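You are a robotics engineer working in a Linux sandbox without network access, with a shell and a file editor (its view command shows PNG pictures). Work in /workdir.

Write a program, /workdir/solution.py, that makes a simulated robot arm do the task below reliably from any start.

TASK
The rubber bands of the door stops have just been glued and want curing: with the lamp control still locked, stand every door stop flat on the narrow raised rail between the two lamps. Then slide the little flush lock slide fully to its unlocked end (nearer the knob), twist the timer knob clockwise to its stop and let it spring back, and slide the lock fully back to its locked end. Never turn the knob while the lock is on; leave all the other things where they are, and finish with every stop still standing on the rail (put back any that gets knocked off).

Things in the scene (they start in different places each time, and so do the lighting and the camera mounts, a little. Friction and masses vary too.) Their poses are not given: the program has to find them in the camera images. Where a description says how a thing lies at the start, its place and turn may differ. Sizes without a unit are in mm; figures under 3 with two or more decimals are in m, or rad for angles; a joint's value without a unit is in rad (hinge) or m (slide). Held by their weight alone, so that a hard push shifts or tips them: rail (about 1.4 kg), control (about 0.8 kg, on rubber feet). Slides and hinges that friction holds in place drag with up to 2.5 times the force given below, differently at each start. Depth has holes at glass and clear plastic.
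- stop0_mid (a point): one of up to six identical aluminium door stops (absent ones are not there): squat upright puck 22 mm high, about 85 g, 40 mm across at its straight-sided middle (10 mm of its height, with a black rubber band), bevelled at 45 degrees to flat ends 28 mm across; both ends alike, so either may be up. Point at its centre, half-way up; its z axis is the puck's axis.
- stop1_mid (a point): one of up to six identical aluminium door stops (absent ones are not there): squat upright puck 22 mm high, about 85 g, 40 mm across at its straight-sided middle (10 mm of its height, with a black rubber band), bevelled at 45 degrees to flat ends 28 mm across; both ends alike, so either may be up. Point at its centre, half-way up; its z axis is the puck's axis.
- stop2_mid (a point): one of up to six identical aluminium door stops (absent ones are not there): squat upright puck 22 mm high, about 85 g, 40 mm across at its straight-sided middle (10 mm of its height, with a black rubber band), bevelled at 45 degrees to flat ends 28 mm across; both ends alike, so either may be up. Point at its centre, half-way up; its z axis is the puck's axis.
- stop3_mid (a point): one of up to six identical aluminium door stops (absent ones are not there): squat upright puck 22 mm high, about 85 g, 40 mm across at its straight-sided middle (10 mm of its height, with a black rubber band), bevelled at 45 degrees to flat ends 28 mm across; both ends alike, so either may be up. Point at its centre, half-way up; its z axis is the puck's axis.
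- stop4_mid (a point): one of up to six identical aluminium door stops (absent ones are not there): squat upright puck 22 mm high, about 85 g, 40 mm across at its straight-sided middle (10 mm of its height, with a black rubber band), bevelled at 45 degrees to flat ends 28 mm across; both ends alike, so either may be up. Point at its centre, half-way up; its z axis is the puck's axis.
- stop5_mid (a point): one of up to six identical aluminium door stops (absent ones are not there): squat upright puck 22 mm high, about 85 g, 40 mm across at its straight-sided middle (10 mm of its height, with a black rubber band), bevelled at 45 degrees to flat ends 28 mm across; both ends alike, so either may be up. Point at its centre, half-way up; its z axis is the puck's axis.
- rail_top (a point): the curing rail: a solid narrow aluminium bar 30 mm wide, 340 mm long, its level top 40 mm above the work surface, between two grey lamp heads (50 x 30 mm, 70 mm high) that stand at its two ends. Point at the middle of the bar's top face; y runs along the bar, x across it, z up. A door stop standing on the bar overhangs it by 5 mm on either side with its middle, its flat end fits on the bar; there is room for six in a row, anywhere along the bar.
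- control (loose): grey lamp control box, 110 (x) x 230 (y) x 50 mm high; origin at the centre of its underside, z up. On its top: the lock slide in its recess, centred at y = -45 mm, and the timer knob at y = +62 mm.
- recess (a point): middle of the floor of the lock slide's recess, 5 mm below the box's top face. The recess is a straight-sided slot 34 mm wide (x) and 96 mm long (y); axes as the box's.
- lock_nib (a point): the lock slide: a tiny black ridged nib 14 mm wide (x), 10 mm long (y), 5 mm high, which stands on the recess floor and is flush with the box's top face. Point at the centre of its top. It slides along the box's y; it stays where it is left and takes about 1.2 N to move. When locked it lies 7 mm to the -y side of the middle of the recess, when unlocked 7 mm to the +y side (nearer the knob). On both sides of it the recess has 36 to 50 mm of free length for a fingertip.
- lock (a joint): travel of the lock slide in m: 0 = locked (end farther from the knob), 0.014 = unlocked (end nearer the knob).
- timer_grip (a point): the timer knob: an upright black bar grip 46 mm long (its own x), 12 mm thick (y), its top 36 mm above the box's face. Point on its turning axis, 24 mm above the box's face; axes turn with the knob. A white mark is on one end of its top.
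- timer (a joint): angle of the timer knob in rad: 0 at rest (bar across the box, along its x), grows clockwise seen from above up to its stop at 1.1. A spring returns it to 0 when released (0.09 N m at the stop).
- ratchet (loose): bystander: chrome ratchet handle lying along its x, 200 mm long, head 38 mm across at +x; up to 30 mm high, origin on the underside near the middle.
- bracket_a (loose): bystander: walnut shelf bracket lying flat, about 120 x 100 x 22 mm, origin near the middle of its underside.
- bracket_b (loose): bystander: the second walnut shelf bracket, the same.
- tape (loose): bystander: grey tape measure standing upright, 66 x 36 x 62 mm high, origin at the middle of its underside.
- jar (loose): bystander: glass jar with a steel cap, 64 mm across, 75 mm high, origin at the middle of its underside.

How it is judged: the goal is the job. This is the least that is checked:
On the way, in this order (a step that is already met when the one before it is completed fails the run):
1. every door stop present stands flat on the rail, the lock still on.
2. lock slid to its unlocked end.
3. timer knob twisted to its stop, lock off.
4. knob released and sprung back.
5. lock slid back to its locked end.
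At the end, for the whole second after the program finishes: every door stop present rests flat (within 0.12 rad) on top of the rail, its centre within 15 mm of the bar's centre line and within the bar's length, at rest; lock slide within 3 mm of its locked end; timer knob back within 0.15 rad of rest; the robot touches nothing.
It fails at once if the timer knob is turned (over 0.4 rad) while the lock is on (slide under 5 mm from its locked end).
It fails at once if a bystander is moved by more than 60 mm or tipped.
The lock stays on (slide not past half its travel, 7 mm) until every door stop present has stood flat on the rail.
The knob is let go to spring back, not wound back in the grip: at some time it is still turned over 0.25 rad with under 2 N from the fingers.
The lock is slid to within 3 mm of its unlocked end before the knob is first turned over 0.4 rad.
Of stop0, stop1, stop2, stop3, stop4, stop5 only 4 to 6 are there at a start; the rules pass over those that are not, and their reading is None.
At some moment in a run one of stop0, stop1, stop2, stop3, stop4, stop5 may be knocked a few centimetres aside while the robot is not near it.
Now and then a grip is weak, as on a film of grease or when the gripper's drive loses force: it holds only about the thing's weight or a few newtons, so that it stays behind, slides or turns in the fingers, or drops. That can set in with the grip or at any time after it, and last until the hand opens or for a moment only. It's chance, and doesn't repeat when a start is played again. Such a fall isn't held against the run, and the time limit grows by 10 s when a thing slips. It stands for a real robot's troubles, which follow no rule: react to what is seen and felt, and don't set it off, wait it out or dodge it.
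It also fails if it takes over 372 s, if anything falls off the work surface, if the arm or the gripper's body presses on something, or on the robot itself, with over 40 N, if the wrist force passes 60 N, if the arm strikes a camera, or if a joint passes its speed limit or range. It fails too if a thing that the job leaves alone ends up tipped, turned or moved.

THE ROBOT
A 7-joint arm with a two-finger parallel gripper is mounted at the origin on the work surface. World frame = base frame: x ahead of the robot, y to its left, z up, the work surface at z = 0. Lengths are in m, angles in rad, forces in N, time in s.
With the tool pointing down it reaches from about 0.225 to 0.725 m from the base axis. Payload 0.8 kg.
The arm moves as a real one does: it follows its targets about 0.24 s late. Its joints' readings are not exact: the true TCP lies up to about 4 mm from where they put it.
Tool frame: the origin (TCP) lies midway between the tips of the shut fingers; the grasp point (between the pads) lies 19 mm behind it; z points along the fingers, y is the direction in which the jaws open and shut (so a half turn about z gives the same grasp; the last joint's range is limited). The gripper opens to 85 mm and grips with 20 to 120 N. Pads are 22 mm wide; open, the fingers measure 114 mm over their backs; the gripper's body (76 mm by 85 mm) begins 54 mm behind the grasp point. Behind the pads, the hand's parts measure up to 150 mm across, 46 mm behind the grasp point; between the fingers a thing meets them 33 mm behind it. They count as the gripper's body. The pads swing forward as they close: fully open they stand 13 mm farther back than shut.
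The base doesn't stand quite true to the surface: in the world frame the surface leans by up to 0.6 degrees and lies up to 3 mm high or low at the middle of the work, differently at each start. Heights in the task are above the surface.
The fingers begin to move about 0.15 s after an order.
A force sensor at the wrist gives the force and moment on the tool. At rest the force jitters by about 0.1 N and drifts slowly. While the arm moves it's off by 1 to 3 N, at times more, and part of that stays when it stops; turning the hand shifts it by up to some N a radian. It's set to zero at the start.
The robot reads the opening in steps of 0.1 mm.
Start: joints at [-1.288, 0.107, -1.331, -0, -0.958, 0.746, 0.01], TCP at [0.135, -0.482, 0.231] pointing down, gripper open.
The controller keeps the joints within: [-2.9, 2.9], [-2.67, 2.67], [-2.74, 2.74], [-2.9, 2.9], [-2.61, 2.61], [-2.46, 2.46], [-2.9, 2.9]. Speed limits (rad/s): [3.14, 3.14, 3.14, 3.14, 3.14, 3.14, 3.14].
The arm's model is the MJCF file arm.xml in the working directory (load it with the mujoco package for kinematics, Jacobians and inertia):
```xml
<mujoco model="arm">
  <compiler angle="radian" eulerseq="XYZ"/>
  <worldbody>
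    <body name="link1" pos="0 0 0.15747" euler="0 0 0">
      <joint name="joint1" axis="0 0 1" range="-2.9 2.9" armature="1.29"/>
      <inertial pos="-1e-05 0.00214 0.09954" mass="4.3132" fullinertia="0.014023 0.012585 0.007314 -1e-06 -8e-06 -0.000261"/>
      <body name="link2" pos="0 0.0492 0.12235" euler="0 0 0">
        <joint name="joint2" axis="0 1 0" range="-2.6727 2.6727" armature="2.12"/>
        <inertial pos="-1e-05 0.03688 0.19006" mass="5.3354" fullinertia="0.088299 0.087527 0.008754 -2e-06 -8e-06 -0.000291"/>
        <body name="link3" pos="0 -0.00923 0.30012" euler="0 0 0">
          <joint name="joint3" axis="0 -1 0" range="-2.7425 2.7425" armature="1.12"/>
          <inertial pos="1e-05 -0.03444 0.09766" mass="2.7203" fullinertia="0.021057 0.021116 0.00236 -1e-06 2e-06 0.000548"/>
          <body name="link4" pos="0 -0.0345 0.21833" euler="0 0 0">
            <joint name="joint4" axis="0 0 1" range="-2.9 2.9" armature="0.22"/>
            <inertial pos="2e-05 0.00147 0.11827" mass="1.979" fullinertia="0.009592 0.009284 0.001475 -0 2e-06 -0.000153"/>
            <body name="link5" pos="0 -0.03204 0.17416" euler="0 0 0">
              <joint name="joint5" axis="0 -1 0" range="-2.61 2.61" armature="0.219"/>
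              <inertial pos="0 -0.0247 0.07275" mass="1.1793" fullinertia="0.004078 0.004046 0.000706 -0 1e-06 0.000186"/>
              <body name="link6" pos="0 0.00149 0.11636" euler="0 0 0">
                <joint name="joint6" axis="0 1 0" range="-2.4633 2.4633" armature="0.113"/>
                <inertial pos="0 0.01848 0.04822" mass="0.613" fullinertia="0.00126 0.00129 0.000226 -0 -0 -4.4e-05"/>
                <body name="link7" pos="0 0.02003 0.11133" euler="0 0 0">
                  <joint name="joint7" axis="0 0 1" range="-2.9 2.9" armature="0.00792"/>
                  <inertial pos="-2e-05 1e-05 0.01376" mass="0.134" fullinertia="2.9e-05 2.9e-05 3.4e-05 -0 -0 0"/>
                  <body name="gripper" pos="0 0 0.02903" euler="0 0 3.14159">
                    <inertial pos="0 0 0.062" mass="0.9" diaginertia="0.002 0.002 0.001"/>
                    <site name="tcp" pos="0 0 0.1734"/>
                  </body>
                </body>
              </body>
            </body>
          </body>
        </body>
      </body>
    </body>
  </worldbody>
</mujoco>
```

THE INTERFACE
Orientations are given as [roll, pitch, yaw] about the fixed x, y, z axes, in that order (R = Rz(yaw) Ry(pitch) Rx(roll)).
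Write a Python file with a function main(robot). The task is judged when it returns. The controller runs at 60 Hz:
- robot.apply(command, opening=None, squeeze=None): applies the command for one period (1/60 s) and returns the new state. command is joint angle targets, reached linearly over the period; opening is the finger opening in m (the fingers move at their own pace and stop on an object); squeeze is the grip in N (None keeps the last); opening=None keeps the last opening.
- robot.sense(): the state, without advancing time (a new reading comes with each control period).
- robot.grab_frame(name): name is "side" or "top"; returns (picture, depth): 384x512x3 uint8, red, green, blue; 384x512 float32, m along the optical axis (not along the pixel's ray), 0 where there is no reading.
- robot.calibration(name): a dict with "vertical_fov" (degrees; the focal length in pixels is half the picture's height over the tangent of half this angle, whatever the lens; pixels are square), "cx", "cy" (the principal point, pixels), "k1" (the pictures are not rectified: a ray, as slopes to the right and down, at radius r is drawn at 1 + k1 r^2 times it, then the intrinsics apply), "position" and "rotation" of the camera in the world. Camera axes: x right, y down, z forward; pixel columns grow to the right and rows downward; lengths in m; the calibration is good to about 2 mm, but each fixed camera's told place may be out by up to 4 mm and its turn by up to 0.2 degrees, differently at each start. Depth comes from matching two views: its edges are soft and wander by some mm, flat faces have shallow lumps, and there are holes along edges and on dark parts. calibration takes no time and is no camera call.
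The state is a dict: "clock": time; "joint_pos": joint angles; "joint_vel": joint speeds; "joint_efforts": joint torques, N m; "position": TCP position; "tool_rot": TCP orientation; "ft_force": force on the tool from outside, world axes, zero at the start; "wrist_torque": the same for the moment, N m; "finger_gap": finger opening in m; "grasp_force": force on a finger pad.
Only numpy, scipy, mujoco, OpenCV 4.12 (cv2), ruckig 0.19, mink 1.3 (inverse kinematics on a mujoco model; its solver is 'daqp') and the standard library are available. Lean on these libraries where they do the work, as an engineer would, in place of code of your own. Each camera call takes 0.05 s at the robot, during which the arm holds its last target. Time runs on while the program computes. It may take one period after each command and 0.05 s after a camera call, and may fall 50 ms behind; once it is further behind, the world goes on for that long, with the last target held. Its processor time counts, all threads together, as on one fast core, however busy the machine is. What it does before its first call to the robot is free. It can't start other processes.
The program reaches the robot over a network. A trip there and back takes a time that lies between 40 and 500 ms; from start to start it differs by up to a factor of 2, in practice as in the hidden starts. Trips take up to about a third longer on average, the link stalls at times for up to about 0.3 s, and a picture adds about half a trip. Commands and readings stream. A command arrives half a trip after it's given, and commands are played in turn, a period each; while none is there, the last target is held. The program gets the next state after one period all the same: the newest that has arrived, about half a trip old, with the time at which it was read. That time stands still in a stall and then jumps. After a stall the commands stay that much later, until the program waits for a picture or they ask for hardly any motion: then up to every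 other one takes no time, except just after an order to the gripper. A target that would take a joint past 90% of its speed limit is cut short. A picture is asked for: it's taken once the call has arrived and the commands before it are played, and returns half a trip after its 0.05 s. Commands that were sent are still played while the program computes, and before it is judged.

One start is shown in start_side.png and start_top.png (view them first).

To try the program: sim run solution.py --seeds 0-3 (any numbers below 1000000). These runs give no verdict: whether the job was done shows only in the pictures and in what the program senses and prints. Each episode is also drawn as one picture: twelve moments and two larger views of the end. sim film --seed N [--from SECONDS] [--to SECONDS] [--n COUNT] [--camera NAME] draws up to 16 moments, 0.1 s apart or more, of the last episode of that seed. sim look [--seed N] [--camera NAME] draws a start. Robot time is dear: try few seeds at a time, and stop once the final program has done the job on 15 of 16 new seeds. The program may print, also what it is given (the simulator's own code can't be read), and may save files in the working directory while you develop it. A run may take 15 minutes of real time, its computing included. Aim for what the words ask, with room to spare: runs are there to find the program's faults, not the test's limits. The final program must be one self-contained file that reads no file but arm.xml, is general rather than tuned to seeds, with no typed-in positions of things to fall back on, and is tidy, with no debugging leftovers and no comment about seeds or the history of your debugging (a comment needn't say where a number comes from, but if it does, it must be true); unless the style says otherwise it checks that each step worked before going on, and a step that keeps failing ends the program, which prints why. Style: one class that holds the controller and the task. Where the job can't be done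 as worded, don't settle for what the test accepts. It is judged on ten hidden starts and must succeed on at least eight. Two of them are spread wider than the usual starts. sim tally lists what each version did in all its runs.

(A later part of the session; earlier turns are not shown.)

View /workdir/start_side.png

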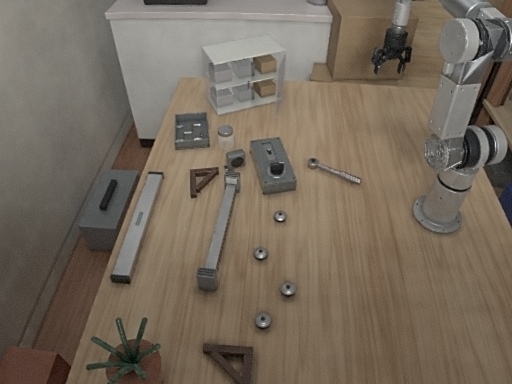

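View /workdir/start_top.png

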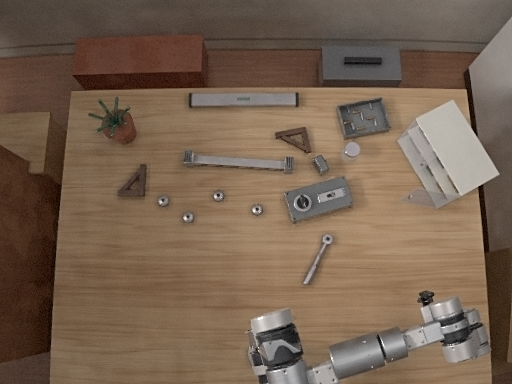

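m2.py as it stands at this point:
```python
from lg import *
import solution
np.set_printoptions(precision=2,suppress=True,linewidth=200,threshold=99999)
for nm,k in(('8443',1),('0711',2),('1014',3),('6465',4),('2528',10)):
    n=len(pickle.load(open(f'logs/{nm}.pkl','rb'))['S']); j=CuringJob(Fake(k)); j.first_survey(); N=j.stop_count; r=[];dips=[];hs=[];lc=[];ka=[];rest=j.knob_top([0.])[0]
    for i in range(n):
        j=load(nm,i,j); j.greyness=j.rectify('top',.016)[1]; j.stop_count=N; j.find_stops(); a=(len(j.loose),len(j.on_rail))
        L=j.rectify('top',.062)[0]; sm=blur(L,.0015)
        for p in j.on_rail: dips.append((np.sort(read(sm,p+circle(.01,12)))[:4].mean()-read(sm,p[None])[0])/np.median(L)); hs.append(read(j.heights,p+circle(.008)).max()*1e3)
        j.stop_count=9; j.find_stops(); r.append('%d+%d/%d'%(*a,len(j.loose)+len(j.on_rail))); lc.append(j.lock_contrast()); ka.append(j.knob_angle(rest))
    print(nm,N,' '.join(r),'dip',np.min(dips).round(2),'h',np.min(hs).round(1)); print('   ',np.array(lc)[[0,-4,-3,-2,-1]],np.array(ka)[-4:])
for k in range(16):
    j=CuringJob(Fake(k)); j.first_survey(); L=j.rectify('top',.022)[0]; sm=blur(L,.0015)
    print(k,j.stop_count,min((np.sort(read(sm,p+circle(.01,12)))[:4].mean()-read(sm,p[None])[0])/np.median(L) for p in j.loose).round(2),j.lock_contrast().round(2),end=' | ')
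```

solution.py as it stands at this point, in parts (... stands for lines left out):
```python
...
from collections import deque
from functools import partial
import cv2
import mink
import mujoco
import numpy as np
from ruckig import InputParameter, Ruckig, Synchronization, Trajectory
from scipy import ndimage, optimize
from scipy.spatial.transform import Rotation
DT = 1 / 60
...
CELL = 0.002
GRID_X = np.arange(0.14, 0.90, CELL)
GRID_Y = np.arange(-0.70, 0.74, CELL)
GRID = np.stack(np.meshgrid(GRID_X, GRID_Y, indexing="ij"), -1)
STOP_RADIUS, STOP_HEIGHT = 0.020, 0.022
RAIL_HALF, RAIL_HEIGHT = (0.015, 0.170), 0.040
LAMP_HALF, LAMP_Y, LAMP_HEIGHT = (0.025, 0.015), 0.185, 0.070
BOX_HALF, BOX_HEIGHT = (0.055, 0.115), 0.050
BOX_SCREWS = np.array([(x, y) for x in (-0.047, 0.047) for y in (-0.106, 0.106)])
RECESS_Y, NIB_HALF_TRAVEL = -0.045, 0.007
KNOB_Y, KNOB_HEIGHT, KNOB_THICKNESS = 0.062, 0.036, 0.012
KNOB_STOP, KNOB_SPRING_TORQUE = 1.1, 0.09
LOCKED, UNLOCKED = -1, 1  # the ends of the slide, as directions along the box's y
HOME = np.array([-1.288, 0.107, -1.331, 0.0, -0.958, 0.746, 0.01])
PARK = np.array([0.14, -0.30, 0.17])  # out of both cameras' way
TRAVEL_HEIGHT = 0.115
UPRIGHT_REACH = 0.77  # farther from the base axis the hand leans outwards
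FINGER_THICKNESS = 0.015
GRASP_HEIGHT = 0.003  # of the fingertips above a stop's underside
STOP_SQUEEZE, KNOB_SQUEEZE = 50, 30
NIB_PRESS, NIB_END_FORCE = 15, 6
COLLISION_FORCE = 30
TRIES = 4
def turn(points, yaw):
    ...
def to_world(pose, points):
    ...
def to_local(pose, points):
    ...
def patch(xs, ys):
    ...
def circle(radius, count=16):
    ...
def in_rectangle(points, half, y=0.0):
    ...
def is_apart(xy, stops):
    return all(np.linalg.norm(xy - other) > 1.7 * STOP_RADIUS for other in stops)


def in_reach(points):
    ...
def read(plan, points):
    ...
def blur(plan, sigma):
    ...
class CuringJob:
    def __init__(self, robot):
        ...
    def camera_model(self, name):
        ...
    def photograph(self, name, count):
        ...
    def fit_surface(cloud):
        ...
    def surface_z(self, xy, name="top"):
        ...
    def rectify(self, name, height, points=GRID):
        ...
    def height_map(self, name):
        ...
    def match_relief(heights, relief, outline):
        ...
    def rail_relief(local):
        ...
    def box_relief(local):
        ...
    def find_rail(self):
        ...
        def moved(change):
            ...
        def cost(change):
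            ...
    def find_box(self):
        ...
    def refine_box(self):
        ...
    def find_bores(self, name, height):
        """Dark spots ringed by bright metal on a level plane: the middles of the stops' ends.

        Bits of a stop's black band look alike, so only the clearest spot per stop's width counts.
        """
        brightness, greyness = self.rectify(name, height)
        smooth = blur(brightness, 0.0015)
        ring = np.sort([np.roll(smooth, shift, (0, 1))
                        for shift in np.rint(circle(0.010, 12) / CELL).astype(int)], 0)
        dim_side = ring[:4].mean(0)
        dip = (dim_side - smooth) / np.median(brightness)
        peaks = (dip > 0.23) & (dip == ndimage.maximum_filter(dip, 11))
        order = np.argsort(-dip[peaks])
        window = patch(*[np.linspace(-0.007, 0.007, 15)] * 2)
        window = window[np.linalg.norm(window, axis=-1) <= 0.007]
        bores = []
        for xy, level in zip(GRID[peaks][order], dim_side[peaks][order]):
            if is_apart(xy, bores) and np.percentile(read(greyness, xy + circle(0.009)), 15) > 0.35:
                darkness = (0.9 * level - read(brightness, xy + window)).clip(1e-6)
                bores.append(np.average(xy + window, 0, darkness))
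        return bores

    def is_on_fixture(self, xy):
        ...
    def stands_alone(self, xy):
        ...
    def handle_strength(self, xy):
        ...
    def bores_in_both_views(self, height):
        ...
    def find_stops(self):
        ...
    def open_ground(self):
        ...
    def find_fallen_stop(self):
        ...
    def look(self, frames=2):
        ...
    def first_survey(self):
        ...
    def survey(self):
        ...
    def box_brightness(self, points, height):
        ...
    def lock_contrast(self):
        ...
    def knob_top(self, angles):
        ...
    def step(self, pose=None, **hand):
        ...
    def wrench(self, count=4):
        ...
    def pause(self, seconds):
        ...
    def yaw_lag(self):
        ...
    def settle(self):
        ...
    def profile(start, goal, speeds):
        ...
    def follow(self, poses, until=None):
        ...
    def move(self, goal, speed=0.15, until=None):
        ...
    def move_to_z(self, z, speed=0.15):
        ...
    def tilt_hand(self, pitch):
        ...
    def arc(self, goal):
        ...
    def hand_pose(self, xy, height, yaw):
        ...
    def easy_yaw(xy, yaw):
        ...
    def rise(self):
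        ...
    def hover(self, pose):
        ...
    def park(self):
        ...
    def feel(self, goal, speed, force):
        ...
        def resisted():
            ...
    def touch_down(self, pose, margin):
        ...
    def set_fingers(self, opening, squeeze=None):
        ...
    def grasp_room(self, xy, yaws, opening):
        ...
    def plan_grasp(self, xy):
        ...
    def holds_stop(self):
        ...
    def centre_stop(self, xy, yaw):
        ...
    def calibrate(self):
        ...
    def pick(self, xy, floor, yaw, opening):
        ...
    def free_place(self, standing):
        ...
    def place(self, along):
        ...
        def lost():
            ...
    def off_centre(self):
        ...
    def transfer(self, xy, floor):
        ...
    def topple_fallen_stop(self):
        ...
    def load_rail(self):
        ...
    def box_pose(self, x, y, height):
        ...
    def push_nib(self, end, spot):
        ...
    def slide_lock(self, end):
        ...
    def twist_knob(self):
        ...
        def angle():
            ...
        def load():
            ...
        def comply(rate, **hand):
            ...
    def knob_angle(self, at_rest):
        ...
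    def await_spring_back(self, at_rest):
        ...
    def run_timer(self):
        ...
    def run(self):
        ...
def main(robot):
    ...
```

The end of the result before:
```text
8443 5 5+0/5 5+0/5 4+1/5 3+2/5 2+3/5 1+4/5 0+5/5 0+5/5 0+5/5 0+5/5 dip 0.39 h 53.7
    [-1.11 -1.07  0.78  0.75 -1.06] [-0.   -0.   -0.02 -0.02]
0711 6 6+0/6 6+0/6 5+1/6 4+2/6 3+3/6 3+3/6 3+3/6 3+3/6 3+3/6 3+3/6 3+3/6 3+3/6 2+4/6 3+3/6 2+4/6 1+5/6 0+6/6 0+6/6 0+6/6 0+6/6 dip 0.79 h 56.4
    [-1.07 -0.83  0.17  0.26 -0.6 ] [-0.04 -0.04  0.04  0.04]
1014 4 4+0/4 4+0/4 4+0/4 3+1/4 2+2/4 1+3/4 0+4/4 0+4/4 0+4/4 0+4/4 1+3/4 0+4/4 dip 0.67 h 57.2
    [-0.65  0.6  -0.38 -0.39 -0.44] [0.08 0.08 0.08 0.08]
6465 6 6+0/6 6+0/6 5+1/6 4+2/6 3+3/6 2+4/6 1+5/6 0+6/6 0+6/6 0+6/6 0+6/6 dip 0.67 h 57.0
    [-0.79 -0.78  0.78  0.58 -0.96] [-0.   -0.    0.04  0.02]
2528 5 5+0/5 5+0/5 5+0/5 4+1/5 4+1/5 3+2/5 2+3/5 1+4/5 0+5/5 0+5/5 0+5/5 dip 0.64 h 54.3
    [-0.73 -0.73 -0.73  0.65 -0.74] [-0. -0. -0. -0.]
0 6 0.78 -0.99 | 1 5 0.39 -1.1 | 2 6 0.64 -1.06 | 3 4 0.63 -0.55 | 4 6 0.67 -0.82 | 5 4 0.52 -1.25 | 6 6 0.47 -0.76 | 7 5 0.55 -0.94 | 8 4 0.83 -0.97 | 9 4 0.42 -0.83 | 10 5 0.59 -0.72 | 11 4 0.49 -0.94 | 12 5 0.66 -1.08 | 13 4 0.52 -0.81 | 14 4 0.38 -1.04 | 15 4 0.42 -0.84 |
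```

```bash
cd /workdir; sed -i 's/1.7 \* STOP_RADIUS for other/1.35 * STOP_RADIUS for other/; s/(dip > 0.23)/(dip > 0.26)/; s/only the clearest spot per stop.s width counts\./of spots close together the clearest counts./' solution.py; python m2.py | cut -c1-200; cat solution.py | sed -n 1,420p
```

```bash
cd /workdir; sed -n '421,$p' solution.py; awk 'length>100{print FILENAME": "FNR}' solution.py
```

```text
8443 5 5+0/5 5+0/5 4+1/5 3+2/5 2+3/5 1+4/5 0+5/5 0+5/5 0+5/5 0+5/5 dip 0.39 h 53.7
    [-1.11 -1.07  0.78  0.75 -1.06] [-0.   -0.   -0.02 -0.02]
0711 6 6+0/6 6+0/6 5+1/6 4+2/6 3+3/6 3+3/6 3+3/6 3+3/6 3+3/6 3+3/6 3+3/6 3+3/6 2+4/6 3+3/6 2+4/6 1+5/6 0+6/7 0+6/6 0+6/7 0+6/7 dip 0.79 h 56.4
    [-1.07 -0.83  0.17  0.26 -0.6 ] [-0.04 -0.04  0.04  0.04]
1014 4 4+0/4 4+0/4 4+0/4 3+1/4 2+2/4 1+3/4 0+4/4 0+4/4 0+4/4 0+4/4 1+3/4 0+4/4 dip 0.67 h 57.2
    [-0.65  0.6  -0.38 -0.39 -0.44] [0.08 0.08 0.08 0.08]
6465 6 6+0/6 6+0/6 5+1/6 4+2/6 3+3/6 2+4/6 1+5/6 0+6/6 0+6/6 0+6/6 0+6/6 dip 0.67 h 57.0
    [-0.79 -0.78  0.78  0.58 -0.96] [-0.   -0.    0.04  0.02]
2528 5 5+0/5 5+0/5 5+0/5 4+1/5 4+1/5 3+2/5 2+3/5 1+4/5 0+5/5 0+5/5 0+5/5 dip 0.64 h 54.3
    [-0.73 -0.73 -0.73  0.65 -0.74] [-0. -0. -0. -0.]
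0 6 0.78 -0.99 | 1 5 0.39 -1.1 | 2 6 0.64 -1.06 | 3 4 0.63 -0.55 | 4 6 0.67 -0.82 | 5 4 0.52 -1.25 | 6 6 0.47 -0.76 | 7 5 0.55 -0.94 | 8 4 0.83 -0.97 | 9 4 0.42 -0.83 | 10 5 0.59 -0.72 | 11 4 0.49 -0.
"""Stand the door stops on the curing rail, then unlock, twist the timer and lock again.

Places are found in the top camera's picture and carried over to the arm by an offset that is
measured on one stop. Everything that is touched is approached slowly under force watch.
A pose on the surface is (x, y, yaw); a hand pose is (x, y, z, yaw) with the tool pointing down.
"""
from collections import deque
from functools import partial

import cv2
import mink
import mujoco
import numpy as np
from ruckig import InputParameter, Ruckig, Synchronization, Trajectory
from scipy import ndimage, optimize
from scipy.spatial.transform import Rotation

DT = 1 / 60

# Plan view of the surface in front of the arm.
CELL = 0.002
GRID_X = np.arange(0.14, 0.90, CELL)
GRID_Y = np.arange(-0.70, 0.74, CELL)
GRID = np.stack(np.meshgrid(GRID_X, GRID_Y, indexing="ij"), -1)

STOP_RADIUS, STOP_HEIGHT = 0.020, 0.022
RAIL_HALF, RAIL_HEIGHT = (0.015, 0.170), 0.040
LAMP_HALF, LAMP_Y, LAMP_HEIGHT = (0.025, 0.015), 0.185, 0.070
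BOX_HALF, BOX_HEIGHT = (0.055, 0.115), 0.050
BOX_SCREWS = np.array([(x, y) for x in (-0.047, 0.047) for y in (-0.106, 0.106)])
RECESS_Y, NIB_HALF_TRAVEL = -0.045, 0.007
KNOB_Y, KNOB_HEIGHT, KNOB_THICKNESS = 0.062, 0.036, 0.012
KNOB_STOP, KNOB_SPRING_TORQUE = 1.1, 0.09
LOCKED, UNLOCKED = -1, 1  # the ends of the slide, as directions along the box's y

HOME = np.array([-1.288, 0.107, -1.331, 0.0, -0.958, 0.746, 0.01])
PARK = np.array([0.14, -0.30, 0.17])  # out of both cameras' way
TRAVEL_HEIGHT = 0.115
UPRIGHT_REACH = 0.77  # farther from the base axis the hand leans outwards
FINGER_THICKNESS = 0.015
GRASP_HEIGHT = 0.003  # of the fingertips above a stop's underside
STOP_SQUEEZE, KNOB_SQUEEZE = 50, 30
NIB_PRESS, NIB_END_FORCE = 15, 6
COLLISION_FORCE = 30
TRIES = 4


def turn(points, yaw):
    c, s = np.cos(yaw), np.sin(yaw)
    return np.asarray(points) @ np.array([[c, s], [-s, c]])


def to_world(pose, points):
    return turn(points, pose[2]) + pose[:2]


def to_local(pose, points):
    return turn(np.asarray(points) - pose[:2], -pose[2])


def patch(xs, ys):
    """All combinations of xs and ys as points, shaped (len(xs), len(ys), 2)."""
    return np.stack(np.meshgrid(xs, ys, indexing="ij"), -1)


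def circle(radius, count=16):
    angles = np.arange(count) * 2 * np.pi / count
    return radius * np.c_[np.cos(angles), np.sin(angles)]


def in_rectangle(points, half, y=0.0):
    return (np.abs(points[..., 0]) < half[0]) & (np.abs(points[..., 1] - y) < half[1])


def is_apart(xy, stops):
    return all(np.linalg.norm(xy - other) > 1.35 * STOP_RADIUS for other in stops)


def in_reach(points):
    return (points[..., 0] > 0.22) & (np.linalg.norm(points, axis=-1) < 0.83)


def read(plan, points):
    """Values of a plan-view map at points on the surface."""
    index = (np.asarray(points) - GRID[0, 0]) / CELL
    values = ndimage.map_coordinates(plan, index.reshape(-1, 2).T, order=1, mode="nearest")
    return values.reshape(index.shape[:-1])


def blur(plan, sigma):
    return cv2.GaussianBlur(plan, (0, 0), sigma / CELL)


class CuringJob:
    def __init__(self, robot):
        self.robot = robot
        model = mujoco.MjModel.from_xml_path("arm.xml")
        self.arm = mink.Configuration(model, HOME)
        self.tool_task = mink.FrameTask("tcp", "site", 1.0, 0.3, lm_damping=1e-3)
        self.posture_task = mink.PostureTask(model, np.array([0, 2, 2, 50, 4, 2, 0]) * 1e-3)
        self.posture_task.set_target(HOME)
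        tool = self.arm.get_transform_frame_to_world("tcp", "site")
        self.target = np.r_[tool.translation(), tool.rotation().compute_yaw_radians()]
        self.pitch = 0.0
        self.state = robot.sense()
        self.recent = deque(maxlen=12)  # the latest wrist readings: force, and moment about z
        self.cameras = {name: self.camera_model(name) for name in ("top", "side")}

        self.offset = np.zeros(3)  # from where the cameras put a thing to where the arm meets it
        self.rail_trim = 0.0  # further correction across the rail, learnt from the stops set down
        self.side_shift = np.zeros(2)  # from where the top camera puts a thing to the side one
        self.rail = self.box = None
        self.heights = self.greyness = self.bare_wood = self.bare_heights = None
        self.stop_count = 0
        self.loose, self.on_rail = [], []

    # ------------------------------------------------------------------ cameras

    def camera_model(self, name):
        told = self.robot.calibration(name)
        focal = 192 / np.tan(np.radians(told["vertical_fov"]) / 2)
        matrix = np.array([[focal, 0, told["cx"]], [0, focal, told["cy"]], [0, 0, 1]])
        pixels = patch(np.arange(384.0), np.arange(512.0))[..., ::-1].reshape(-1, 1, 2)
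        slopes = cv2.undistortPoints(pixels, matrix, np.array([told["k1"], 0, 0, 0]))
        rotation = Rotation.from_euler("xyz", told["rotation"]).as_matrix()
        rays = np.dstack([slopes.reshape(384, 512, 2), np.ones((384, 512))]) @ rotation.T
        return {"focal": focal, "centre": np.array([told["cx"], told["cy"]]), "k1": told["k1"],
                "position": np.array(told["position"], float), "rotation": rotation, "rays": rays}

    def photograph(self, name, count):
        """Average some frames into the camera's picture and point cloud."""
        camera = self.cameras[name]
        pictures, depths = map(np.array, zip(*(self.robot.grab_frame(name) for _ in range(count))))
        readings = (depths > 0).sum(0)
        depth = np.where(readings > 0, depths.sum(0) / np.maximum(readings, 1), np.nan)
        camera["picture"] = pictures.mean(0, dtype=np.float32)
        camera["cloud"] = camera["position"] + camera["rays"] * depth[..., None]
        if "plane" not in camera:
            camera["plane"] = self.fit_surface(camera["cloud"])

    @staticmethod
    def fit_surface(cloud):
        """Coefficients (a, b, c) of the work surface z = a x + b y + c."""
        points = cloud[::2, ::2].reshape(-1, 3)
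        points = points[(points[:, 0] > 0.2) & (np.hypot(*points[:, :2].T) < 0.8)]
        design = np.c_[points[:, :2], np.ones(len(points))]
        plane = np.zeros(3)
        for band in (0.025, 0.015, 0.010, 0.008, 0.008):
            near = np.abs(design @ plane - points[:, 2]) < band
            plane = np.linalg.lstsq(design[near], points[near, 2], rcond=None)[0]
        return plane

    def surface_z(self, xy, name="top"):
        plane = self.cameras[name]["plane"]
        return np.asarray(xy) @ plane[:2] + plane[2]

    def rectify(self, name, height, points=GRID):
        """Brightness and greyness (0 wood, 1 bare metal) of a level plane above the surface."""
        camera = self.cameras[name]
        world = np.dstack([points, self.surface_z(points, name) + height])
        seen = (world - camera["position"]) @ camera["rotation"]
        slopes = seen[..., :2] / seen[..., 2:]
        pixels = camera["centre"] + camera["focal"] * slopes * (
            1 + camera["k1"] * (slopes ** 2).sum(-1, keepdims=True))
        colour = cv2.remap(camera["picture"], pixels.astype(np.float32), None, cv2.INTER_CUBIC,
                           borderMode=cv2.BORDER_REPLICATE).clip(0) + 5
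        warmth = np.log(colour[..., 0] / colour[..., 2])
        if "wood" not in camera:
            camera["wood"] = float(np.median(warmth))
        return colour.mean(-1), 1 - warmth / camera["wood"]

    def height_map(self, name):
        """Height above the surface in plan view; NaN where this camera sees nothing."""
        points = self.cameras[name]["cloud"].reshape(-1, 3)
        points = points[np.isfinite(points[:, 2])]
        index = np.rint((points[:, :2] - GRID[0, 0]) / CELL).astype(int)
        inside = ((index >= 0) & (index < GRID.shape[:2])).all(1)
        points, index = points[inside], tuple(index[inside].T)
        total, weight = np.zeros((2,) + GRID.shape[:2], np.float32)
        np.add.at(total, index, points[:, 2] - self.surface_z(points[:, :2], name))
        np.add.at(weight, index, 1)
        total, weight = blur(total, 0.003), blur(weight, 0.003)
        return np.where(weight > 0.03, total / np.maximum(weight, 0.03), np.nan)

    # ------------------------------------------------------------------ finding things

    @staticmethod
    def match_relief(heights, relief, outline):
        """Rough pose, up to a half turn, at which a shape's heights best fit the height map."""
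        coarse = np.ascontiguousarray(heights[::2, ::2].clip(0, 0.09), np.float32)
        half = int(np.hypot(*outline) / (2 * CELL))
        coarse = cv2.copyMakeBorder(coarse, half, half, half, half, cv2.BORDER_CONSTANT, value=0)
        steps = np.arange(-half, half + 1) * 2 * CELL
        fits = []
        for yaw in np.radians(np.arange(-90, 90, 3)):
            local = turn(patch(steps, steps), -yaw)
            mask = in_rectangle(local, outline).astype(np.float32)
            shape = cv2.GaussianBlur(relief(local).astype(np.float32), (0, 0), 1)
            error = cv2.matchTemplate(coarse, shape, cv2.TM_SQDIFF, mask=mask) / mask.sum()
            i, j = np.unravel_index(error.argmin(), error.shape)
            fits.append((error[i, j], *GRID[2 * i, 2 * j], yaw))
        error, *pose = min(fits)
        return np.array(pose), np.sqrt(max(error, 0))

    @staticmethod
    def rail_relief(local):
        lamps = in_rectangle(np.abs(local), LAMP_HALF, LAMP_Y)
        bar = in_rectangle(local, RAIL_HALF)
        return np.maximum(LAMP_HEIGHT * lamps, RAIL_HEIGHT * bar)

    @staticmethod
    def box_relief(local):
        return BOX_HEIGHT * in_rectangle(local, BOX_HALF)

    def find_rail(self):
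        pose, misfit = self.match_relief(self.heights, self.rail_relief, (0.04, 0.21))
        if misfit > 0.018:
            raise RuntimeError("the rail is not to be seen")
        # Fit the bar's grey top; its edge that faces the camera also turns dark sharply.
        brightness, greyness = self.rectify("top", RAIL_HEIGHT)
        brightness, greyness = np.log(brightness), greyness.clip(0, 1)
        facing = np.sign(to_local(pose, self.cameras["top"]["position"][:2])[0])
        along = np.arange(-0.15, 0.151, 0.004)
        inside = patch(facing * np.array([0.013, -0.013]), along)
        outside = patch(facing * np.array([0.017, -0.017]), along)

        def moved(change):
            return np.r_[to_world(pose, (change[0], 0)), pose[2] + change[1]]

        def cost(change):
            inner, outer = to_world(moved(change), inside), to_world(moved(change), outside)
            return ((read(greyness, outer) - read(greyness, inner)).sum()
                    + (read(brightness, outer[0]) - read(brightness, inner[0])).sum())

        ranges = (slice(-0.009, 0.0091, 0.0015), slice(-0.05, 0.051, 0.01))
        self.rail = moved(optimize.brute(cost, ranges))

    def find_box(self):
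        pose, misfit = self.match_relief(self.heights, self.box_relief, (0.07, 0.13))
        if misfit > 0.018:
            raise RuntimeError("the control box is not to be seen")
        brightness, _ = self.rectify("top", BOX_HEIGHT)
        ends = [read(brightness, to_world(pose, circle(0.015) + (0, y))).mean()
                for y in (KNOB_Y, -KNOB_Y)]
        if ends[0] > ends[1]:  # the knob is the dark end
            pose[2] += np.pi
        self.box = pose
        self.refine_box()

    def refine_box(self):
        """Fit the four dark screws at the corners of the box's top."""
        brightness = np.log(self.rectify("top", BOX_HEIGHT)[0])
        spots = blur(brightness, 0.005) - blur(brightness, 0.0015)
        shifts = patch(*[np.arange(-0.012, 0.0121, 0.001)] * 2).reshape(-1, 1, 2)
        fits = []
        for yaw in self.box[2] + np.arange(-0.08, 0.081, 0.008):
            screws = to_world(np.r_[self.box[:2], yaw], BOX_SCREWS)
            scores = read(spots, screws + shifts).clip(None, 0.15).sum(1)
            fits.append((scores.max(), *(self.box[:2] + shifts[scores.argmax(), 0]), yaw))
        rough, unit = np.array(max(fits)[1:]), np.array([0.001, 0.001, 0.01])
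        fit = optimize.minimize(
            lambda change: -read(spots, to_world(rough + change * unit, BOX_SCREWS)).sum(),
            np.zeros(3), method="Nelder-Mead",
            options={"initial_simplex": np.r_[np.zeros((1, 3)), np.eye(3)], "xatol": 0.05})
        self.box = rough + fit.x * unit

    def find_bores(self, name, height):
        """Dark spots ringed by bright metal on a level plane: the middles of the stops' ends.

        Bits of a stop's black band look alike, so of spots close together the clearest counts.
        """
        brightness, greyness = self.rectify(name, height)
        smooth = blur(brightness, 0.0015)
        ring = np.sort([np.roll(smooth, shift, (0, 1))
                        for shift in np.rint(circle(0.010, 12) / CELL).astype(int)], 0)
        dim_side = ring[:4].mean(0)
        dip = (dim_side - smooth) / np.median(brightness)
        peaks = (dip > 0.26) & (dip == ndimage.maximum_filter(dip, 11))
        order = np.argsort(-dip[peaks])
        window = patch(*[np.linspace(-0.007, 0.007, 15)] * 2)
        window = window[np.linalg.norm(window, axis=-1) <= 0.007]
        bores = []
        for xy, level in zip(GRID[peaks][order], dim_side[peaks][order]):
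            if is_apart(xy, bores) and np.percentile(read(greyness, xy + circle(0.009)), 15) > 0.35:
                darkness = (0.9 * level - read(brightness, xy + window)).clip(1e-6)
                bores.append(np.average(xy + window, 0, darkness))
        return bores

    def is_on_fixture(self, xy):
        return (in_rectangle(to_local(self.box, xy), BOX_HALF)
                | (self.rail_relief(to_local(self.rail, xy)) > 0))

    def stands_alone(self, xy):
        """A low thing with wood all round, unlike lamp fins, box screws or the ratchet's head."""
        return (in_reach(xy)
                and read(self.greyness, xy + circle(0.008)).mean() > 0.4
                and (read(self.greyness, xy + circle(0.031, 24)) < 0.4).mean() > 0.7
                and read(self.heights, xy + circle(0.006)).mean() > 0.005
                and read(self.heights, xy + circle(0.022)).max() < 0.045
                and self.handle_strength(xy) < 0.35)

    def handle_strength(self, xy):
        """How clearly a narrow metal handle runs away from this point."""
        reach = np.arange(0.024, 0.14, 0.004)
        best = 0.0
        for yaw in np.radians(np.arange(0, 360, 3)):
            strips = to_world(np.r_[xy, yaw], patch(reach, [-0.022, 0, 0.022]))
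            left, middle, right = read(self.greyness, strips).T
            ridge = (middle - np.minimum(left, right)) * ~self.is_on_fixture(strips[:, 1])
            best = max(best, np.percentile(ridge, 10))
        return best

    def bores_in_both_views(self, height):
        """The top camera's bores, and those that only the side camera makes out."""
        top = self.find_bores("top", height)
        side = [xy - self.side_shift for xy in self.find_bores("side", height)]
        return top + [xy for xy in side if is_apart(xy, top)]

    def find_stops(self):
        """Sort the stops into those on the rail and loose ones; the side view helps if need be."""
        for bores in (partial(self.find_bores, "top"), self.bores_in_both_views):
            self.on_rail = [xy for xy in bores(RAIL_HEIGHT + STOP_HEIGHT)
                            if in_rectangle(to_local(self.rail, xy), (0.016, RAIL_HALF[1] - 0.016))
                            and read(self.heights, xy + circle(0.008)).max() > RAIL_HEIGHT + 0.005]
            metal = self.greyness * (self.open_ground() & (self.heights > 0.003))
            self.loose = [xy for xy in bores(STOP_HEIGHT)
                          if np.percentile(read(metal, xy + circle(0.007)), 30) > 0.35]
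            if len(self.on_rail) + len(self.loose) >= self.stop_count:
                break

    def open_ground(self):
        """Where a loose stop can be: wood that was bare, or under a stop, at the start."""
        ground = self.bare_wood & in_reach(GRID) & ~self.is_on_fixture(GRID) & (self.heights < 0.05)
        for xy in self.on_rail:
            ground &= np.linalg.norm(GRID - xy, axis=-1) > STOP_RADIUS + 0.004
        return ground

    def find_fallen_stop(self):
        """The pose of a stop that stands on edge or leans, its axis as yaw; None if there is none."""
        growth = blur((self.heights - self.bare_heights) * self.open_ground(), 0.006)
        if growth.max() < 0.009:
            return None
        peak = GRID[np.unravel_index(growth.argmax(), growth.shape)]
        # Its black band shows as a line across its top.
        brightness = self.rectify("top", 2 * STOP_RADIUS - 0.005)[0]
        band = patch([0.0], np.linspace(-0.014, 0.014, 11))
        places = peak + patch(*[np.linspace(-0.008, 0.008, 9)] * 2).reshape(-1, 2)
        poses = [np.r_[xy, yaw] for xy in places for yaw in np.radians(np.arange(0, 180, 15))]
        return min(poses, key=lambda pose: read(brightness, to_world(pose, band)).mean())

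    def look(self, frames=2):
        """Photograph the surface, with the arm out of the way, and map it."""
        for name in self.cameras:
            self.photograph(name, frames)
        top, side = self.height_map("top"), self.height_map("side")
        agree = np.abs(top - side) < 0.015
        self.heights = np.nan_to_num(np.where(agree, (top + side) / 2, np.fmin(top, side)))
        self.greyness = self.rectify("top", STOP_HEIGHT - 0.006)[1]

    def first_survey(self):
        self.look(frames=4)
        self.find_rail()
        self.find_box()
        stops = [xy for xy in self.find_bores("top", STOP_HEIGHT) if self.stands_alone(xy)]
        shifts = [other - xy for other in self.find_bores("side", STOP_HEIGHT) for xy in stops
                  if np.linalg.norm(other - xy) < 0.025]
        if shifts:
            self.side_shift = np.median(shifts, 0)
        self.offset[:2] = self.side_shift / 2  # the mean of the two cameras, until it is measured
        self.loose = [xy for xy in self.bores_in_both_views(STOP_HEIGHT) if self.stands_alone(xy)]
        self.stop_count = len(self.loose)
        if not self.loose:
            raise RuntimeError("no door stop is to be seen")
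        self.bare_wood = ndimage.maximum_filter(blur(self.greyness, 0.002), 3) < 0.35
        self.bare_heights = self.heights.clip(0)
        for xy in self.loose:
            under = np.linalg.norm(GRID - xy, axis=-1) < STOP_RADIUS + 0.006
            self.bare_wood[under], self.bare_heights[under] = True, 0

    def survey(self):
        self.park()
        self.look()
        self.find_stops()
        self.refine_box()

    def box_brightness(self, points, height):
        """Both cameras' brightness at rows of points of the box, at a height above its face."""
        world = to_world(self.box, points)
        return np.hstack([self.rectify("top", BOX_HEIGHT + height, world)[0],
                          self.rectify("side", BOX_HEIGHT + height, world + self.side_shift)[0]])

    def lock_contrast(self):
        """Positive when the dark track shows at the locked end, that is, when unlocked."""
        spot = patch(*[np.linspace(-0.003, 0.003, 5)] * 2) + (0, RECESS_Y)
        locked_end, unlocked_end = (
            self.box_brightness(spot + (0, end * NIB_HALF_TRAVEL), -0.003).mean()
            for end in (LOCKED, UNLOCKED))
        return np.log(unlocked_end / locked_end)

    def knob_top(self, angles):
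        """Brightness over the top of the knob's bar, supposing it turned by each of the angles."""
        bar = patch(np.linspace(-0.026, 0.026, 27), np.linspace(-0.012, 0.012, 13)).reshape(-1, 2)
        points = np.array([turn(bar, -angle) + (0, KNOB_Y) for angle in angles])
        return self.box_brightness(points, KNOB_HEIGHT)

    # ------------------------------------------------------------------ arm and hand

    def step(self, pose=None, **hand):
        """One control period towards a hand pose."""
        if pose is not None:
            self.target = np.array(pose)
            radius = np.hypot(pose[0], pose[1])
            lean = max(radius - UPRIGHT_REACH, 0) / 0.28
            rotation = (mink.SO3.exp(lean / radius * np.array([pose[1], -pose[0], 0]))
                        @ mink.SO3.from_rpy_radians(np.pi, self.pitch, pose[3]))
            self.tool_task.set_target(
                mink.SE3.from_rotation_and_translation(rotation, self.target[:3]))
            for _ in range(2):
                change = mink.solve_ik(self.arm, [self.tool_task, self.posture_task], 1, "daqp", 1e-5)
                self.arm.integrate_inplace(change, 1)
```

```text
        self.state = self.robot.apply(self.arm.q, **hand)
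        self.recent.append(np.r_[self.state["ft_force"], self.state["wrist_torque"][2]])

    def wrench(self, count=4):
        """Force and moment about z, averaged over the latest readings."""
        return np.mean(list(self.recent)[-count:], 0)

    def pause(self, seconds):
        for _ in range(round(seconds / DT)):
            self.step()

    def yaw_lag(self):
        """How far the commanded yaw is ahead of the reported one."""
        return (self.target[3] - self.state["tool_rot"][2] + np.pi) % (2 * np.pi) - np.pi

    def settle(self):
        """Wait until the arm has caught up with its target."""
        for _ in range(round(1.5 / DT)):
            self.step()
            if (np.linalg.norm(self.state["position"] - self.target[:3]) < 0.0005
                    and abs(self.yaw_lag()) < 0.005):
                break
        self.pause(0.15)

    @staticmethod
    def profile(start, goal, speeds):
        """Smooth straight run from start to goal, one point per control period."""
        request = InputParameter(4)
        request.current_position, request.target_position = list(start), list(goal)
        request.max_velocity = list(speeds)
        request.max_acceleration, request.max_jerk = [1, 2, 1, 5], [6, 12, 6, 30]
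        request.synchronization = Synchronization.Phase
        run = Trajectory(4)
        Ruckig(4).calculate(request, run)
        times = np.minimum(np.arange(DT, run.duration + 2 * DT, DT), run.duration)
        return np.array([run.at_time(t)[0] for t in times])

    def follow(self, poses, until=None):
        """Play hand poses; True if `until` ended it early. Backs off from a collision."""
        calm = self.wrench()
        for index, pose in enumerate(poses):
            self.step(pose)
            if until and until():
                return True
            if np.linalg.norm((self.wrench() - calm)[:3]) > COLLISION_FORCE:
                for earlier in poses[max(index - 60, 0):index][::-1]:
                    self.step(earlier)
                raise RuntimeError("the hand ran into something")
        return False

    def move(self, goal, speed=0.15, until=None):
        return self.follow(self.profile(self.target, goal, [speed] * 3 + [1.5]), until)

    def move_to_z(self, z, speed=0.15):
        self.move(np.r_[self.target[:2], z, self.target[3]], speed)

    def tilt_hand(self, pitch):
        """Lean the hand about the line in which its jaws close."""
        for self.pitch in self.profile([0, 0, 0, self.pitch], [0, 0, 0, pitch], [0.4] * 4)[:, 3]:
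            self.step(self.target)

    def arc(self, goal):
        """Hand poses that swing round the base to the goal."""
        ends = [np.r_[np.hypot(*p[:2]), np.arctan2(p[1], p[0]), p[2:]] for p in (self.target, goal)]
        radius, bearing, z, yaw = self.profile(*ends, [0.35, 0.8, 0.25, 1.4]).T
        return np.c_[radius * np.cos(bearing), radius * np.sin(bearing), z, yaw]

    def hand_pose(self, xy, height, yaw):
        """The hand pose that brings the fingertips to a seen place, at a height above the surface."""
        surface = np.mean([self.surface_z(xy, name) for name in self.cameras])
        return np.r_[np.r_[xy, surface + height] + self.offset, yaw]

    @staticmethod
    def easy_yaw(xy, yaw):
        """Of the two yaws that give the same grasp, one that leaves room to turn clockwise."""
        middle = np.arctan2(xy[1], xy[0]) + 0.6
        return middle + (yaw - middle + np.pi / 2) % np.pi - np.pi / 2

    def rise(self):
        if self.target[2] < TRAVEL_HEIGHT:
            self.move_to_z(TRAVEL_HEIGHT)

    def hover(self, pose):
        """Go over everything to above a hand pose, and down to it."""
        self.rise()
        self.follow(self.arc(np.r_[pose[:2], max(pose[2], TRAVEL_HEIGHT), pose[3]]))
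        self.pause(0.2)
        self.move(pose)

    def park(self):
        self.rise()
        self.follow(self.arc(np.r_[PARK, np.arctan2(PARK[1], PARK[0]) + 0.8]))

    def feel(self, goal, speed, force):
        """Creep to a goal; if something resists, come to rest just touching it and return True."""
        self.settle()
        free = self.wrench(10)[:3]
        direction = (goal - self.target)[:3] / np.linalg.norm((goal - self.target)[:3])

        def resisted():
            return (free - self.wrench()[:3]) @ direction > force

        touched = self.move(goal, speed, resisted)
        if not touched:
            touched = self.follow([goal] * round(0.5 / DT), resisted)
        if touched:
            overshoot = (self.target[:3] - self.state["position"]) @ direction
            self.move(self.target - np.r_[direction * overshoot, 0], 0.05)
        return touched

    def touch_down(self, pose, margin):
        """Height at which the hand meets a level face that it expects at a pose, or None."""
        self.move(pose + (0, 0, margin, 0))
        return self.target[2] if self.feel(pose - (0, 0, margin, 0), 0.006, 2.5) else None

    def set_fingers(self, opening, squeeze=None):
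        """Order an opening, wait until the fingers reach it or stop, and return their gap."""
        self.step(opening=opening, squeeze=squeeze)
        began = changed = self.state["clock"]
        gap = self.state["finger_gap"]
        while abs(gap - opening) > 0.001 and self.state["clock"] < began + 2.5:
            self.step()
            if abs(self.state["finger_gap"] - gap) > 0.0003:
                gap, changed = self.state["finger_gap"], self.state["clock"]
            elif self.state["clock"] > max(began + 0.9, changed + 0.25):
                break
        return self.state["finger_gap"]

    # ------------------------------------------------------------------ door stops

    def grasp_room(self, xy, yaws, opening):
        """Free distance round the open hand at a stop, for each yaw."""
        rail = self.rail_relief(to_local(self.rail, GRID))
        box = self.box_relief(to_local(self.box, GRID))
        seen = np.where(self.greyness > 0.5, self.heights.clip(0.02), self.heights)
        seen[np.linalg.norm(GRID - xy, axis=-1) < STOP_RADIUS + 0.006] = 0
        relief = np.maximum.reduce([rail, box, seen])
        for other in self.loose:
            if np.linalg.norm(other - xy) > STOP_RADIUS:
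                near = np.linalg.norm(GRID - other, axis=-1) < STOP_RADIUS
                relief[near] = relief[near].clip(STOP_HEIGHT)
        floor = RAIL_HEIGHT if self.is_on_fixture(xy) else 0
        room = np.full(len(yaws), np.inf)
        # Height above the fingertips, reach beyond the pads and half width of the hand's parts.
        for level, reach, half_width in ((0.011, FINGER_THICKNESS, 0.011), (0.033, 0.024, 0.016),
                                         (0.055, 0.040, 0.020)):
            distance = CELL * cv2.distanceTransform(
                (relief < floor + level).astype(np.uint8), cv2.DIST_L2, 5)
            finger = patch(np.linspace(-half_width, half_width, 5),
                           opening / 2 + np.linspace(0, reach, 5)).reshape(-1, 2)
            for index, yaw in enumerate(yaws):
                outline = to_world(np.r_[xy, yaw], np.r_[finger, -finger])
                room[index] = min(room[index], read(distance, outline).min())
        return room

    def plan_grasp(self, xy):
        """Yaw and opening with the most room, closing across the rail's direction if it can."""
        turns = np.radians(np.arange(-90, 90, 10))
        yaws = self.rail[2] + np.pi / 2 + turns
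        plans = []
        for opening in (0.066, 0.052):
            room = self.grasp_room(xy, yaws, opening).clip(None, opening / 2 - STOP_RADIUS)
            scores = room - 0.001 * np.abs(turns)
            plans.append((scores.max(), self.easy_yaw(xy, yaws[scores.argmax()]), opening))
        return max(plans)[1:]

    def holds_stop(self):
        return abs(self.state["finger_gap"] - 2 * STOP_RADIUS) < 0.005

    def centre_stop(self, xy, yaw):
        """Touch a stop for its height, then push it exactly under the hand from four sides."""
        self.step(opening=0.0)
        top = self.hand_pose(xy, STOP_HEIGHT, yaw)
        self.hover(top + (0, 0, 0.012, 0))
        z = self.touch_down(top, 0.012)
        if z is None:
            return False
        self.offset[2] += z - top[2]
        for quarter in (0, np.pi / 2):
            above = self.hand_pose(xy, STOP_HEIGHT + 0.008, self.easy_yaw(xy, yaw + quarter))
            self.move_to_z(above[2])
            self.step(opening=0.078)
            self.move(above)
            self.set_fingers(0.078)
            self.move_to_z(above[2] - 0.010)
            if self.feel(above - (0, 0, STOP_HEIGHT + 0.005, 0), 0.012, 5):
                return False
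            self.set_fingers(0.0, STOP_SQUEEZE)
            centred = self.holds_stop()
            self.set_fingers(0.066)
            if not centred:
                return False
        return True

    def calibrate(self):
        """Measure the offset: leave a stop at a place known to the arm and see where it shows."""
        for _ in range(TRIES):
            yaws = np.radians(np.arange(0, 180, 10))
            plans = []
            for xy in self.loose:
                room = self.grasp_room(xy, yaws, 0.078).reshape(2, -1).min(0).clip(None, 0.02)
                central = -0.02 * np.linalg.norm(xy - (self.rail[:2] + self.box[:2]) / 2)
                plans.append((room.max() + central, *xy, yaws[room.argmax()]))
            _, *xy, yaw = max(plans)
            xy = np.array(xy)
            centred = self.centre_stop(xy, self.easy_yaw(xy, yaw))
            self.survey()
            moves = [other - xy for other in self.loose if np.linalg.norm(other - xy) < 0.014]
            if centred and moves:
                self.offset[:2] -= moves[0]
                return
        raise RuntimeError("the cameras could not be matched to the arm")

    def pick(self, xy, floor, yaw, opening):
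        """Grip a stop round its band; True if it is in the fingers."""
        self.step(opening=opening)
        grasp = self.hand_pose(xy, floor + GRASP_HEIGHT, yaw)
        self.hover(grasp + (0, 0, STOP_HEIGHT + 0.002, 0))
        if self.feel(grasp, 0.013, 5) and self.target[2] > grasp[2] + 0.004:
            return False
        self.set_fingers(0.0, STOP_SQUEEZE)
        return self.holds_stop()

    def free_place(self, standing):
        """Where along the rail the next stop goes, leaving room for all that are still to come."""
        taken = [to_local(self.rail, xy)[1] for xy in standing]
        wanted = max(self.stop_count - len(taken), 1)
        for pitch in np.arange(0.056, 0.0425, -0.001):
            places = []
            for y in np.arange(-0.134, 0.1401, 0.001):
                if all(abs(y - other) >= pitch for other in taken + places):
                    places.append(y)
            if len(places) >= wanted:
                return places[0]
        raise RuntimeError("there is no room left on the rail")

    def place(self, along):
        """Carry the stop to a place on the rail and set it down; True if it was not lost."""
        yaw = self.easy_yaw(self.rail[:2], self.rail[2] + np.pi / 2)
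        xy = to_world(self.rail, (self.rail_trim, along))
        goal = self.hand_pose(xy, RAIL_HEIGHT + GRASP_HEIGHT, yaw)
        # Come in square to the rail, so that a stop that drops does not land on the others.
        across = np.clip(to_local(self.rail, self.target[:2])[0], -0.05, 0.05)
        beside = to_world(self.rail, (across, along))
        route = self.arc(self.hand_pose(beside, 0, yaw))[::5, None, :2]
        highest = read(self.heights, route + np.r_[circle(0.03), circle(0.06)]).max()
        carry = self.hand_pose(beside, np.clip(highest + 0.015, 0.08, TRAVEL_HEIGHT), yaw)

        def lost():
            return not self.holds_stop()

        if (self.move(np.r_[self.target[:2], carry[2], self.target[3]], 0.12, lost)
                or self.follow(self.arc(carry), lost)
                or self.move(np.r_[goal[:2], carry[2:]], 0.12, lost)):
            return False
        self.pause(0.2)
        if self.move(goal + (0, 0, 0.014, 0), 0.1, lost):
            return False
        self.feel(goal - (0, 0, 0.005, 0), 0.007, 2.5)
        held = self.holds_stop()
        self.pause(0.3)
        self.set_fingers(0.060)
        return held

    def off_centre(self):
        return [xy for xy in self.on_rail if abs(to_local(self.rail, xy)[0]) > 0.007]

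    def transfer(self, xy, floor):
        """Bring one stop to the rail, look again, and learn from where it came to stand."""
        along = self.free_place([other for other in self.on_rail if other is not xy])
        placed = self.pick(xy, floor, *self.plan_grasp(xy)) and self.place(along)
        if not placed:
            print("a door stop was missed or slipped; looking again")
            self.set_fingers(0.060)
        self.survey()
        for across, y in (to_local(self.rail, other) for other in self.on_rail):
            if placed and abs(y - along) < 0.005:
                self.rail_trim -= 0.6 * np.clip(across, -0.006, 0.006)

    def topple_fallen_stop(self):
        """Grip a stop that does not lie flat and let it go aslant, so that it falls on its end."""
        pose = self.find_fallen_stop()
        print("a door stop is out of sight" if pose is None else "a door stop does not lie flat")
        if pose is not None and self.pick(pose[:2], 0.0, self.easy_yaw(pose[:2], pose[2]), 0.070):
            self.move_to_z(self.target[2] + 0.02)
            outwards = -np.sign(turn((1, 0), self.target[3]) @ pose[:2])
            self.tilt_hand(0.55 * outwards)
            self.settle()
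            self.set_fingers(0.070)
            self.rise()
            self.tilt_hand(0.0)
        self.set_fingers(0.070)
        self.survey()

    def load_rail(self):
        """Work from the latest survey until one shows every stop well on the rail."""
        setbacks = 0
        while self.loose or self.off_centre() or len(self.on_rail) < self.stop_count:
            if setbacks > 2 * TRIES:
                raise RuntimeError("the door stops keep failing to end up on the rail")
            before = len(self.on_rail) - len(self.off_centre())
            if self.off_centre():
                self.transfer(self.off_centre()[0], RAIL_HEIGHT)
            elif self.loose:
                in_order = sorted(self.loose, key=lambda xy: xy[1])
                self.transfer(in_order[setbacks % len(in_order)], 0.0)
            else:
                self.topple_fallen_stop()
            if len(self.on_rail) - len(self.off_centre()) <= before:
                setbacks += 1

    # ------------------------------------------------------------------ control box

    def box_pose(self, x, y, height):
        """Hand pose over a point of the box, the jaws opening along the box."""
        xy = to_world(self.box, (x, y))
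        return self.hand_pose(xy, BOX_HEIGHT + height, self.easy_yaw(xy, self.box[2]))

    def push_nib(self, end, spot):
        """Slide the nib under the shut fingertips; the travel up to a hard end, or None.

        The nib can drag nearly as hard as the box grips the surface, so a push from the side
        might only shift the box. Pressing on the nib's ridged top holds the box down as well.
        """
        nib = self.box_pose(spot[0], RECESS_Y + spot[1], 0)
        self.step(opening=0.0)
        self.hover(nib + (0, 0, 0.007, 0))
        self.settle()
        free = self.wrench(10)[:3]
        z = self.touch_down(nib, 0.007)
        if z is None:
            return None
        along = turn((0, end), self.box[2])
        stopped, travel = False, 0.0
        for _ in range(round(12 / DT)):
            force = self.wrench()[:3] - free
            travel = (self.state["position"] - nib[:3])[:2] @ along
            stopped = -force[:2] @ along > NIB_END_FORCE
            if stopped or travel > 2 * NIB_HALF_TRAVEL + 0.005:
                break
            speed = 0.004 if force[2] > NIB_PRESS / 2 else 0.0
            sink = np.clip(0.0004 * (NIB_PRESS - force[2]), -0.004, 0.004)
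            self.step(self.target + DT * np.r_[speed * along, -sink, 0])
        # Keep leaning towards the end while lifting, so that the nib is not drawn back.
        lean = np.clip((self.target[:2] - self.state["position"][:2]) @ along, 0, 0.004)
        self.move(np.r_[self.state["position"][:2] + lean * along, z + 0.004, nib[3]], 0.012)
        return travel if stopped else None

    def slide_lock(self, end):
        """Push from the other end; try again from mid-way, where the tips meet the nib anywhere."""
        spots = [(0, -end * NIB_HALF_TRAVEL), (0.004, 0), (-0.004, 0), (0, 0)]
        for attempt, spot in enumerate(spots):
            travel = self.push_nib(end, spot)
            self.survey()
            # After a full stroke the cameras need only not disagree; else they must confirm it.
            if travel is not None:
                full_stroke = travel > 2 * NIB_HALF_TRAVEL - 0.0025
                seen = end * self.lock_contrast()
                if seen > -0.2 if full_stroke else attempt > 0 and seen > 0.1:
                    return
            print("the lock slide did not reach its end; trying again")
        raise RuntimeError("the lock slide cannot be moved to its end")

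    def twist_knob(self):
        """Turn the knob to its stop and let go; True if the stop was felt."""
        grip = self.box_pose(0, KNOB_Y, KNOB_HEIGHT - 0.014)
        above = grip + (0, 0, 0.020, 0)
        self.step(opening=0.036)
        # The wrist sensor's zero shifts with the yaw: learn it in the air, winding up to the knob.
        angles, zeros = np.linspace(0, KNOB_STOP + 0.1, 3), []
        self.hover(above - (0, 0, 0, angles[-1]))
        for angle in angles[::-1]:
            self.move(above - (0, 0, 0, angle))
            self.settle()
            zeros.insert(0, self.wrench(10))
        zero = np.polynomial.polynomial.polyfit(angles, zeros, 2)

        def angle():
            return grip[3] - self.target[3] + self.yaw_lag()

        def load():
            return self.wrench() - np.polynomial.polynomial.polyval(angle(), zero)

        def comply(rate, **hand):
            """Turn clockwise, giving way sideways so that the hand stays on the knob's axis."""
            force = load()[:2]
            drift = np.clip(0.0005 * (force - force.clip(-2, 2)), -0.004, 0.004)
            self.step(self.target + DT * np.r_[drift, 0, -rate], **hand)

        if self.feel(grip, 0.012, 5):
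            return False
        for opening in np.arange(0.024, 0.010, -0.006 * DT):
            comply(0, opening=opening, squeeze=KNOB_SQUEEZE)
        for _ in range(round(1.0 / DT)):
            comply(0, opening=0.0)
        at_stop = False
        while not at_stop and grip[3] - self.target[3] < KNOB_STOP + 0.25:
            if abs(self.state["finger_gap"] - KNOB_THICKNESS) > 0.006:
                break
            comply(np.clip(1.5 * (KNOB_STOP - 0.04 - grip[3] + self.target[3]), 0.04, 0.35))
            at_stop = load()[3] > KNOB_SPRING_TORQUE + 0.08
        reached = at_stop and angle() > KNOB_STOP - 0.08
        self.step(self.target - (0, 0, 0, self.yaw_lag() / 2))
        self.pause(0.2)
        self.set_fingers(0.060)
        self.rise()
        return reached

    def knob_angle(self, at_rest):
        """The turn at which the top of the knob looks most as it did at rest."""
        angles = np.arange(-0.2, KNOB_STOP + 0.1, 0.02)
        return angles[np.argmax([np.corrcoef(top, at_rest)[0, 1] for top in self.knob_top(angles)])]

    def await_spring_back(self, at_rest):
        for _ in range(TRIES):
            self.survey()
            if self.knob_angle(at_rest) < 0.2:
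                return
        raise RuntimeError("the timer knob does not spring back")

    def run_timer(self):
        at_rest = self.knob_top([0.0])[0]
        for _ in range(TRIES):
            reached = self.twist_knob()
            self.await_spring_back(at_rest)
            if reached:
                return
            print("the timer knob did not reach its stop; trying again")
        raise RuntimeError("the timer knob cannot be turned to its stop")

    # ------------------------------------------------------------------ the job

    def run(self):
        self.pause(0.5)
        self.first_survey()
        self.calibrate()
        self.load_rail()
        self.slide_lock(UNLOCKED)
        self.run_timer()
        self.slide_lock(LOCKED)
        self.load_rail()
        print(f"done: {len(self.on_rail)} door stops on the rail, timer run, lock on")


def main(robot):
    try:
        CuringJob(robot).run()
    except RuntimeError as reason:
        print(f"stopped: {reason}")
solution.py: 339
solution.py: 419
solution.py: 489
```

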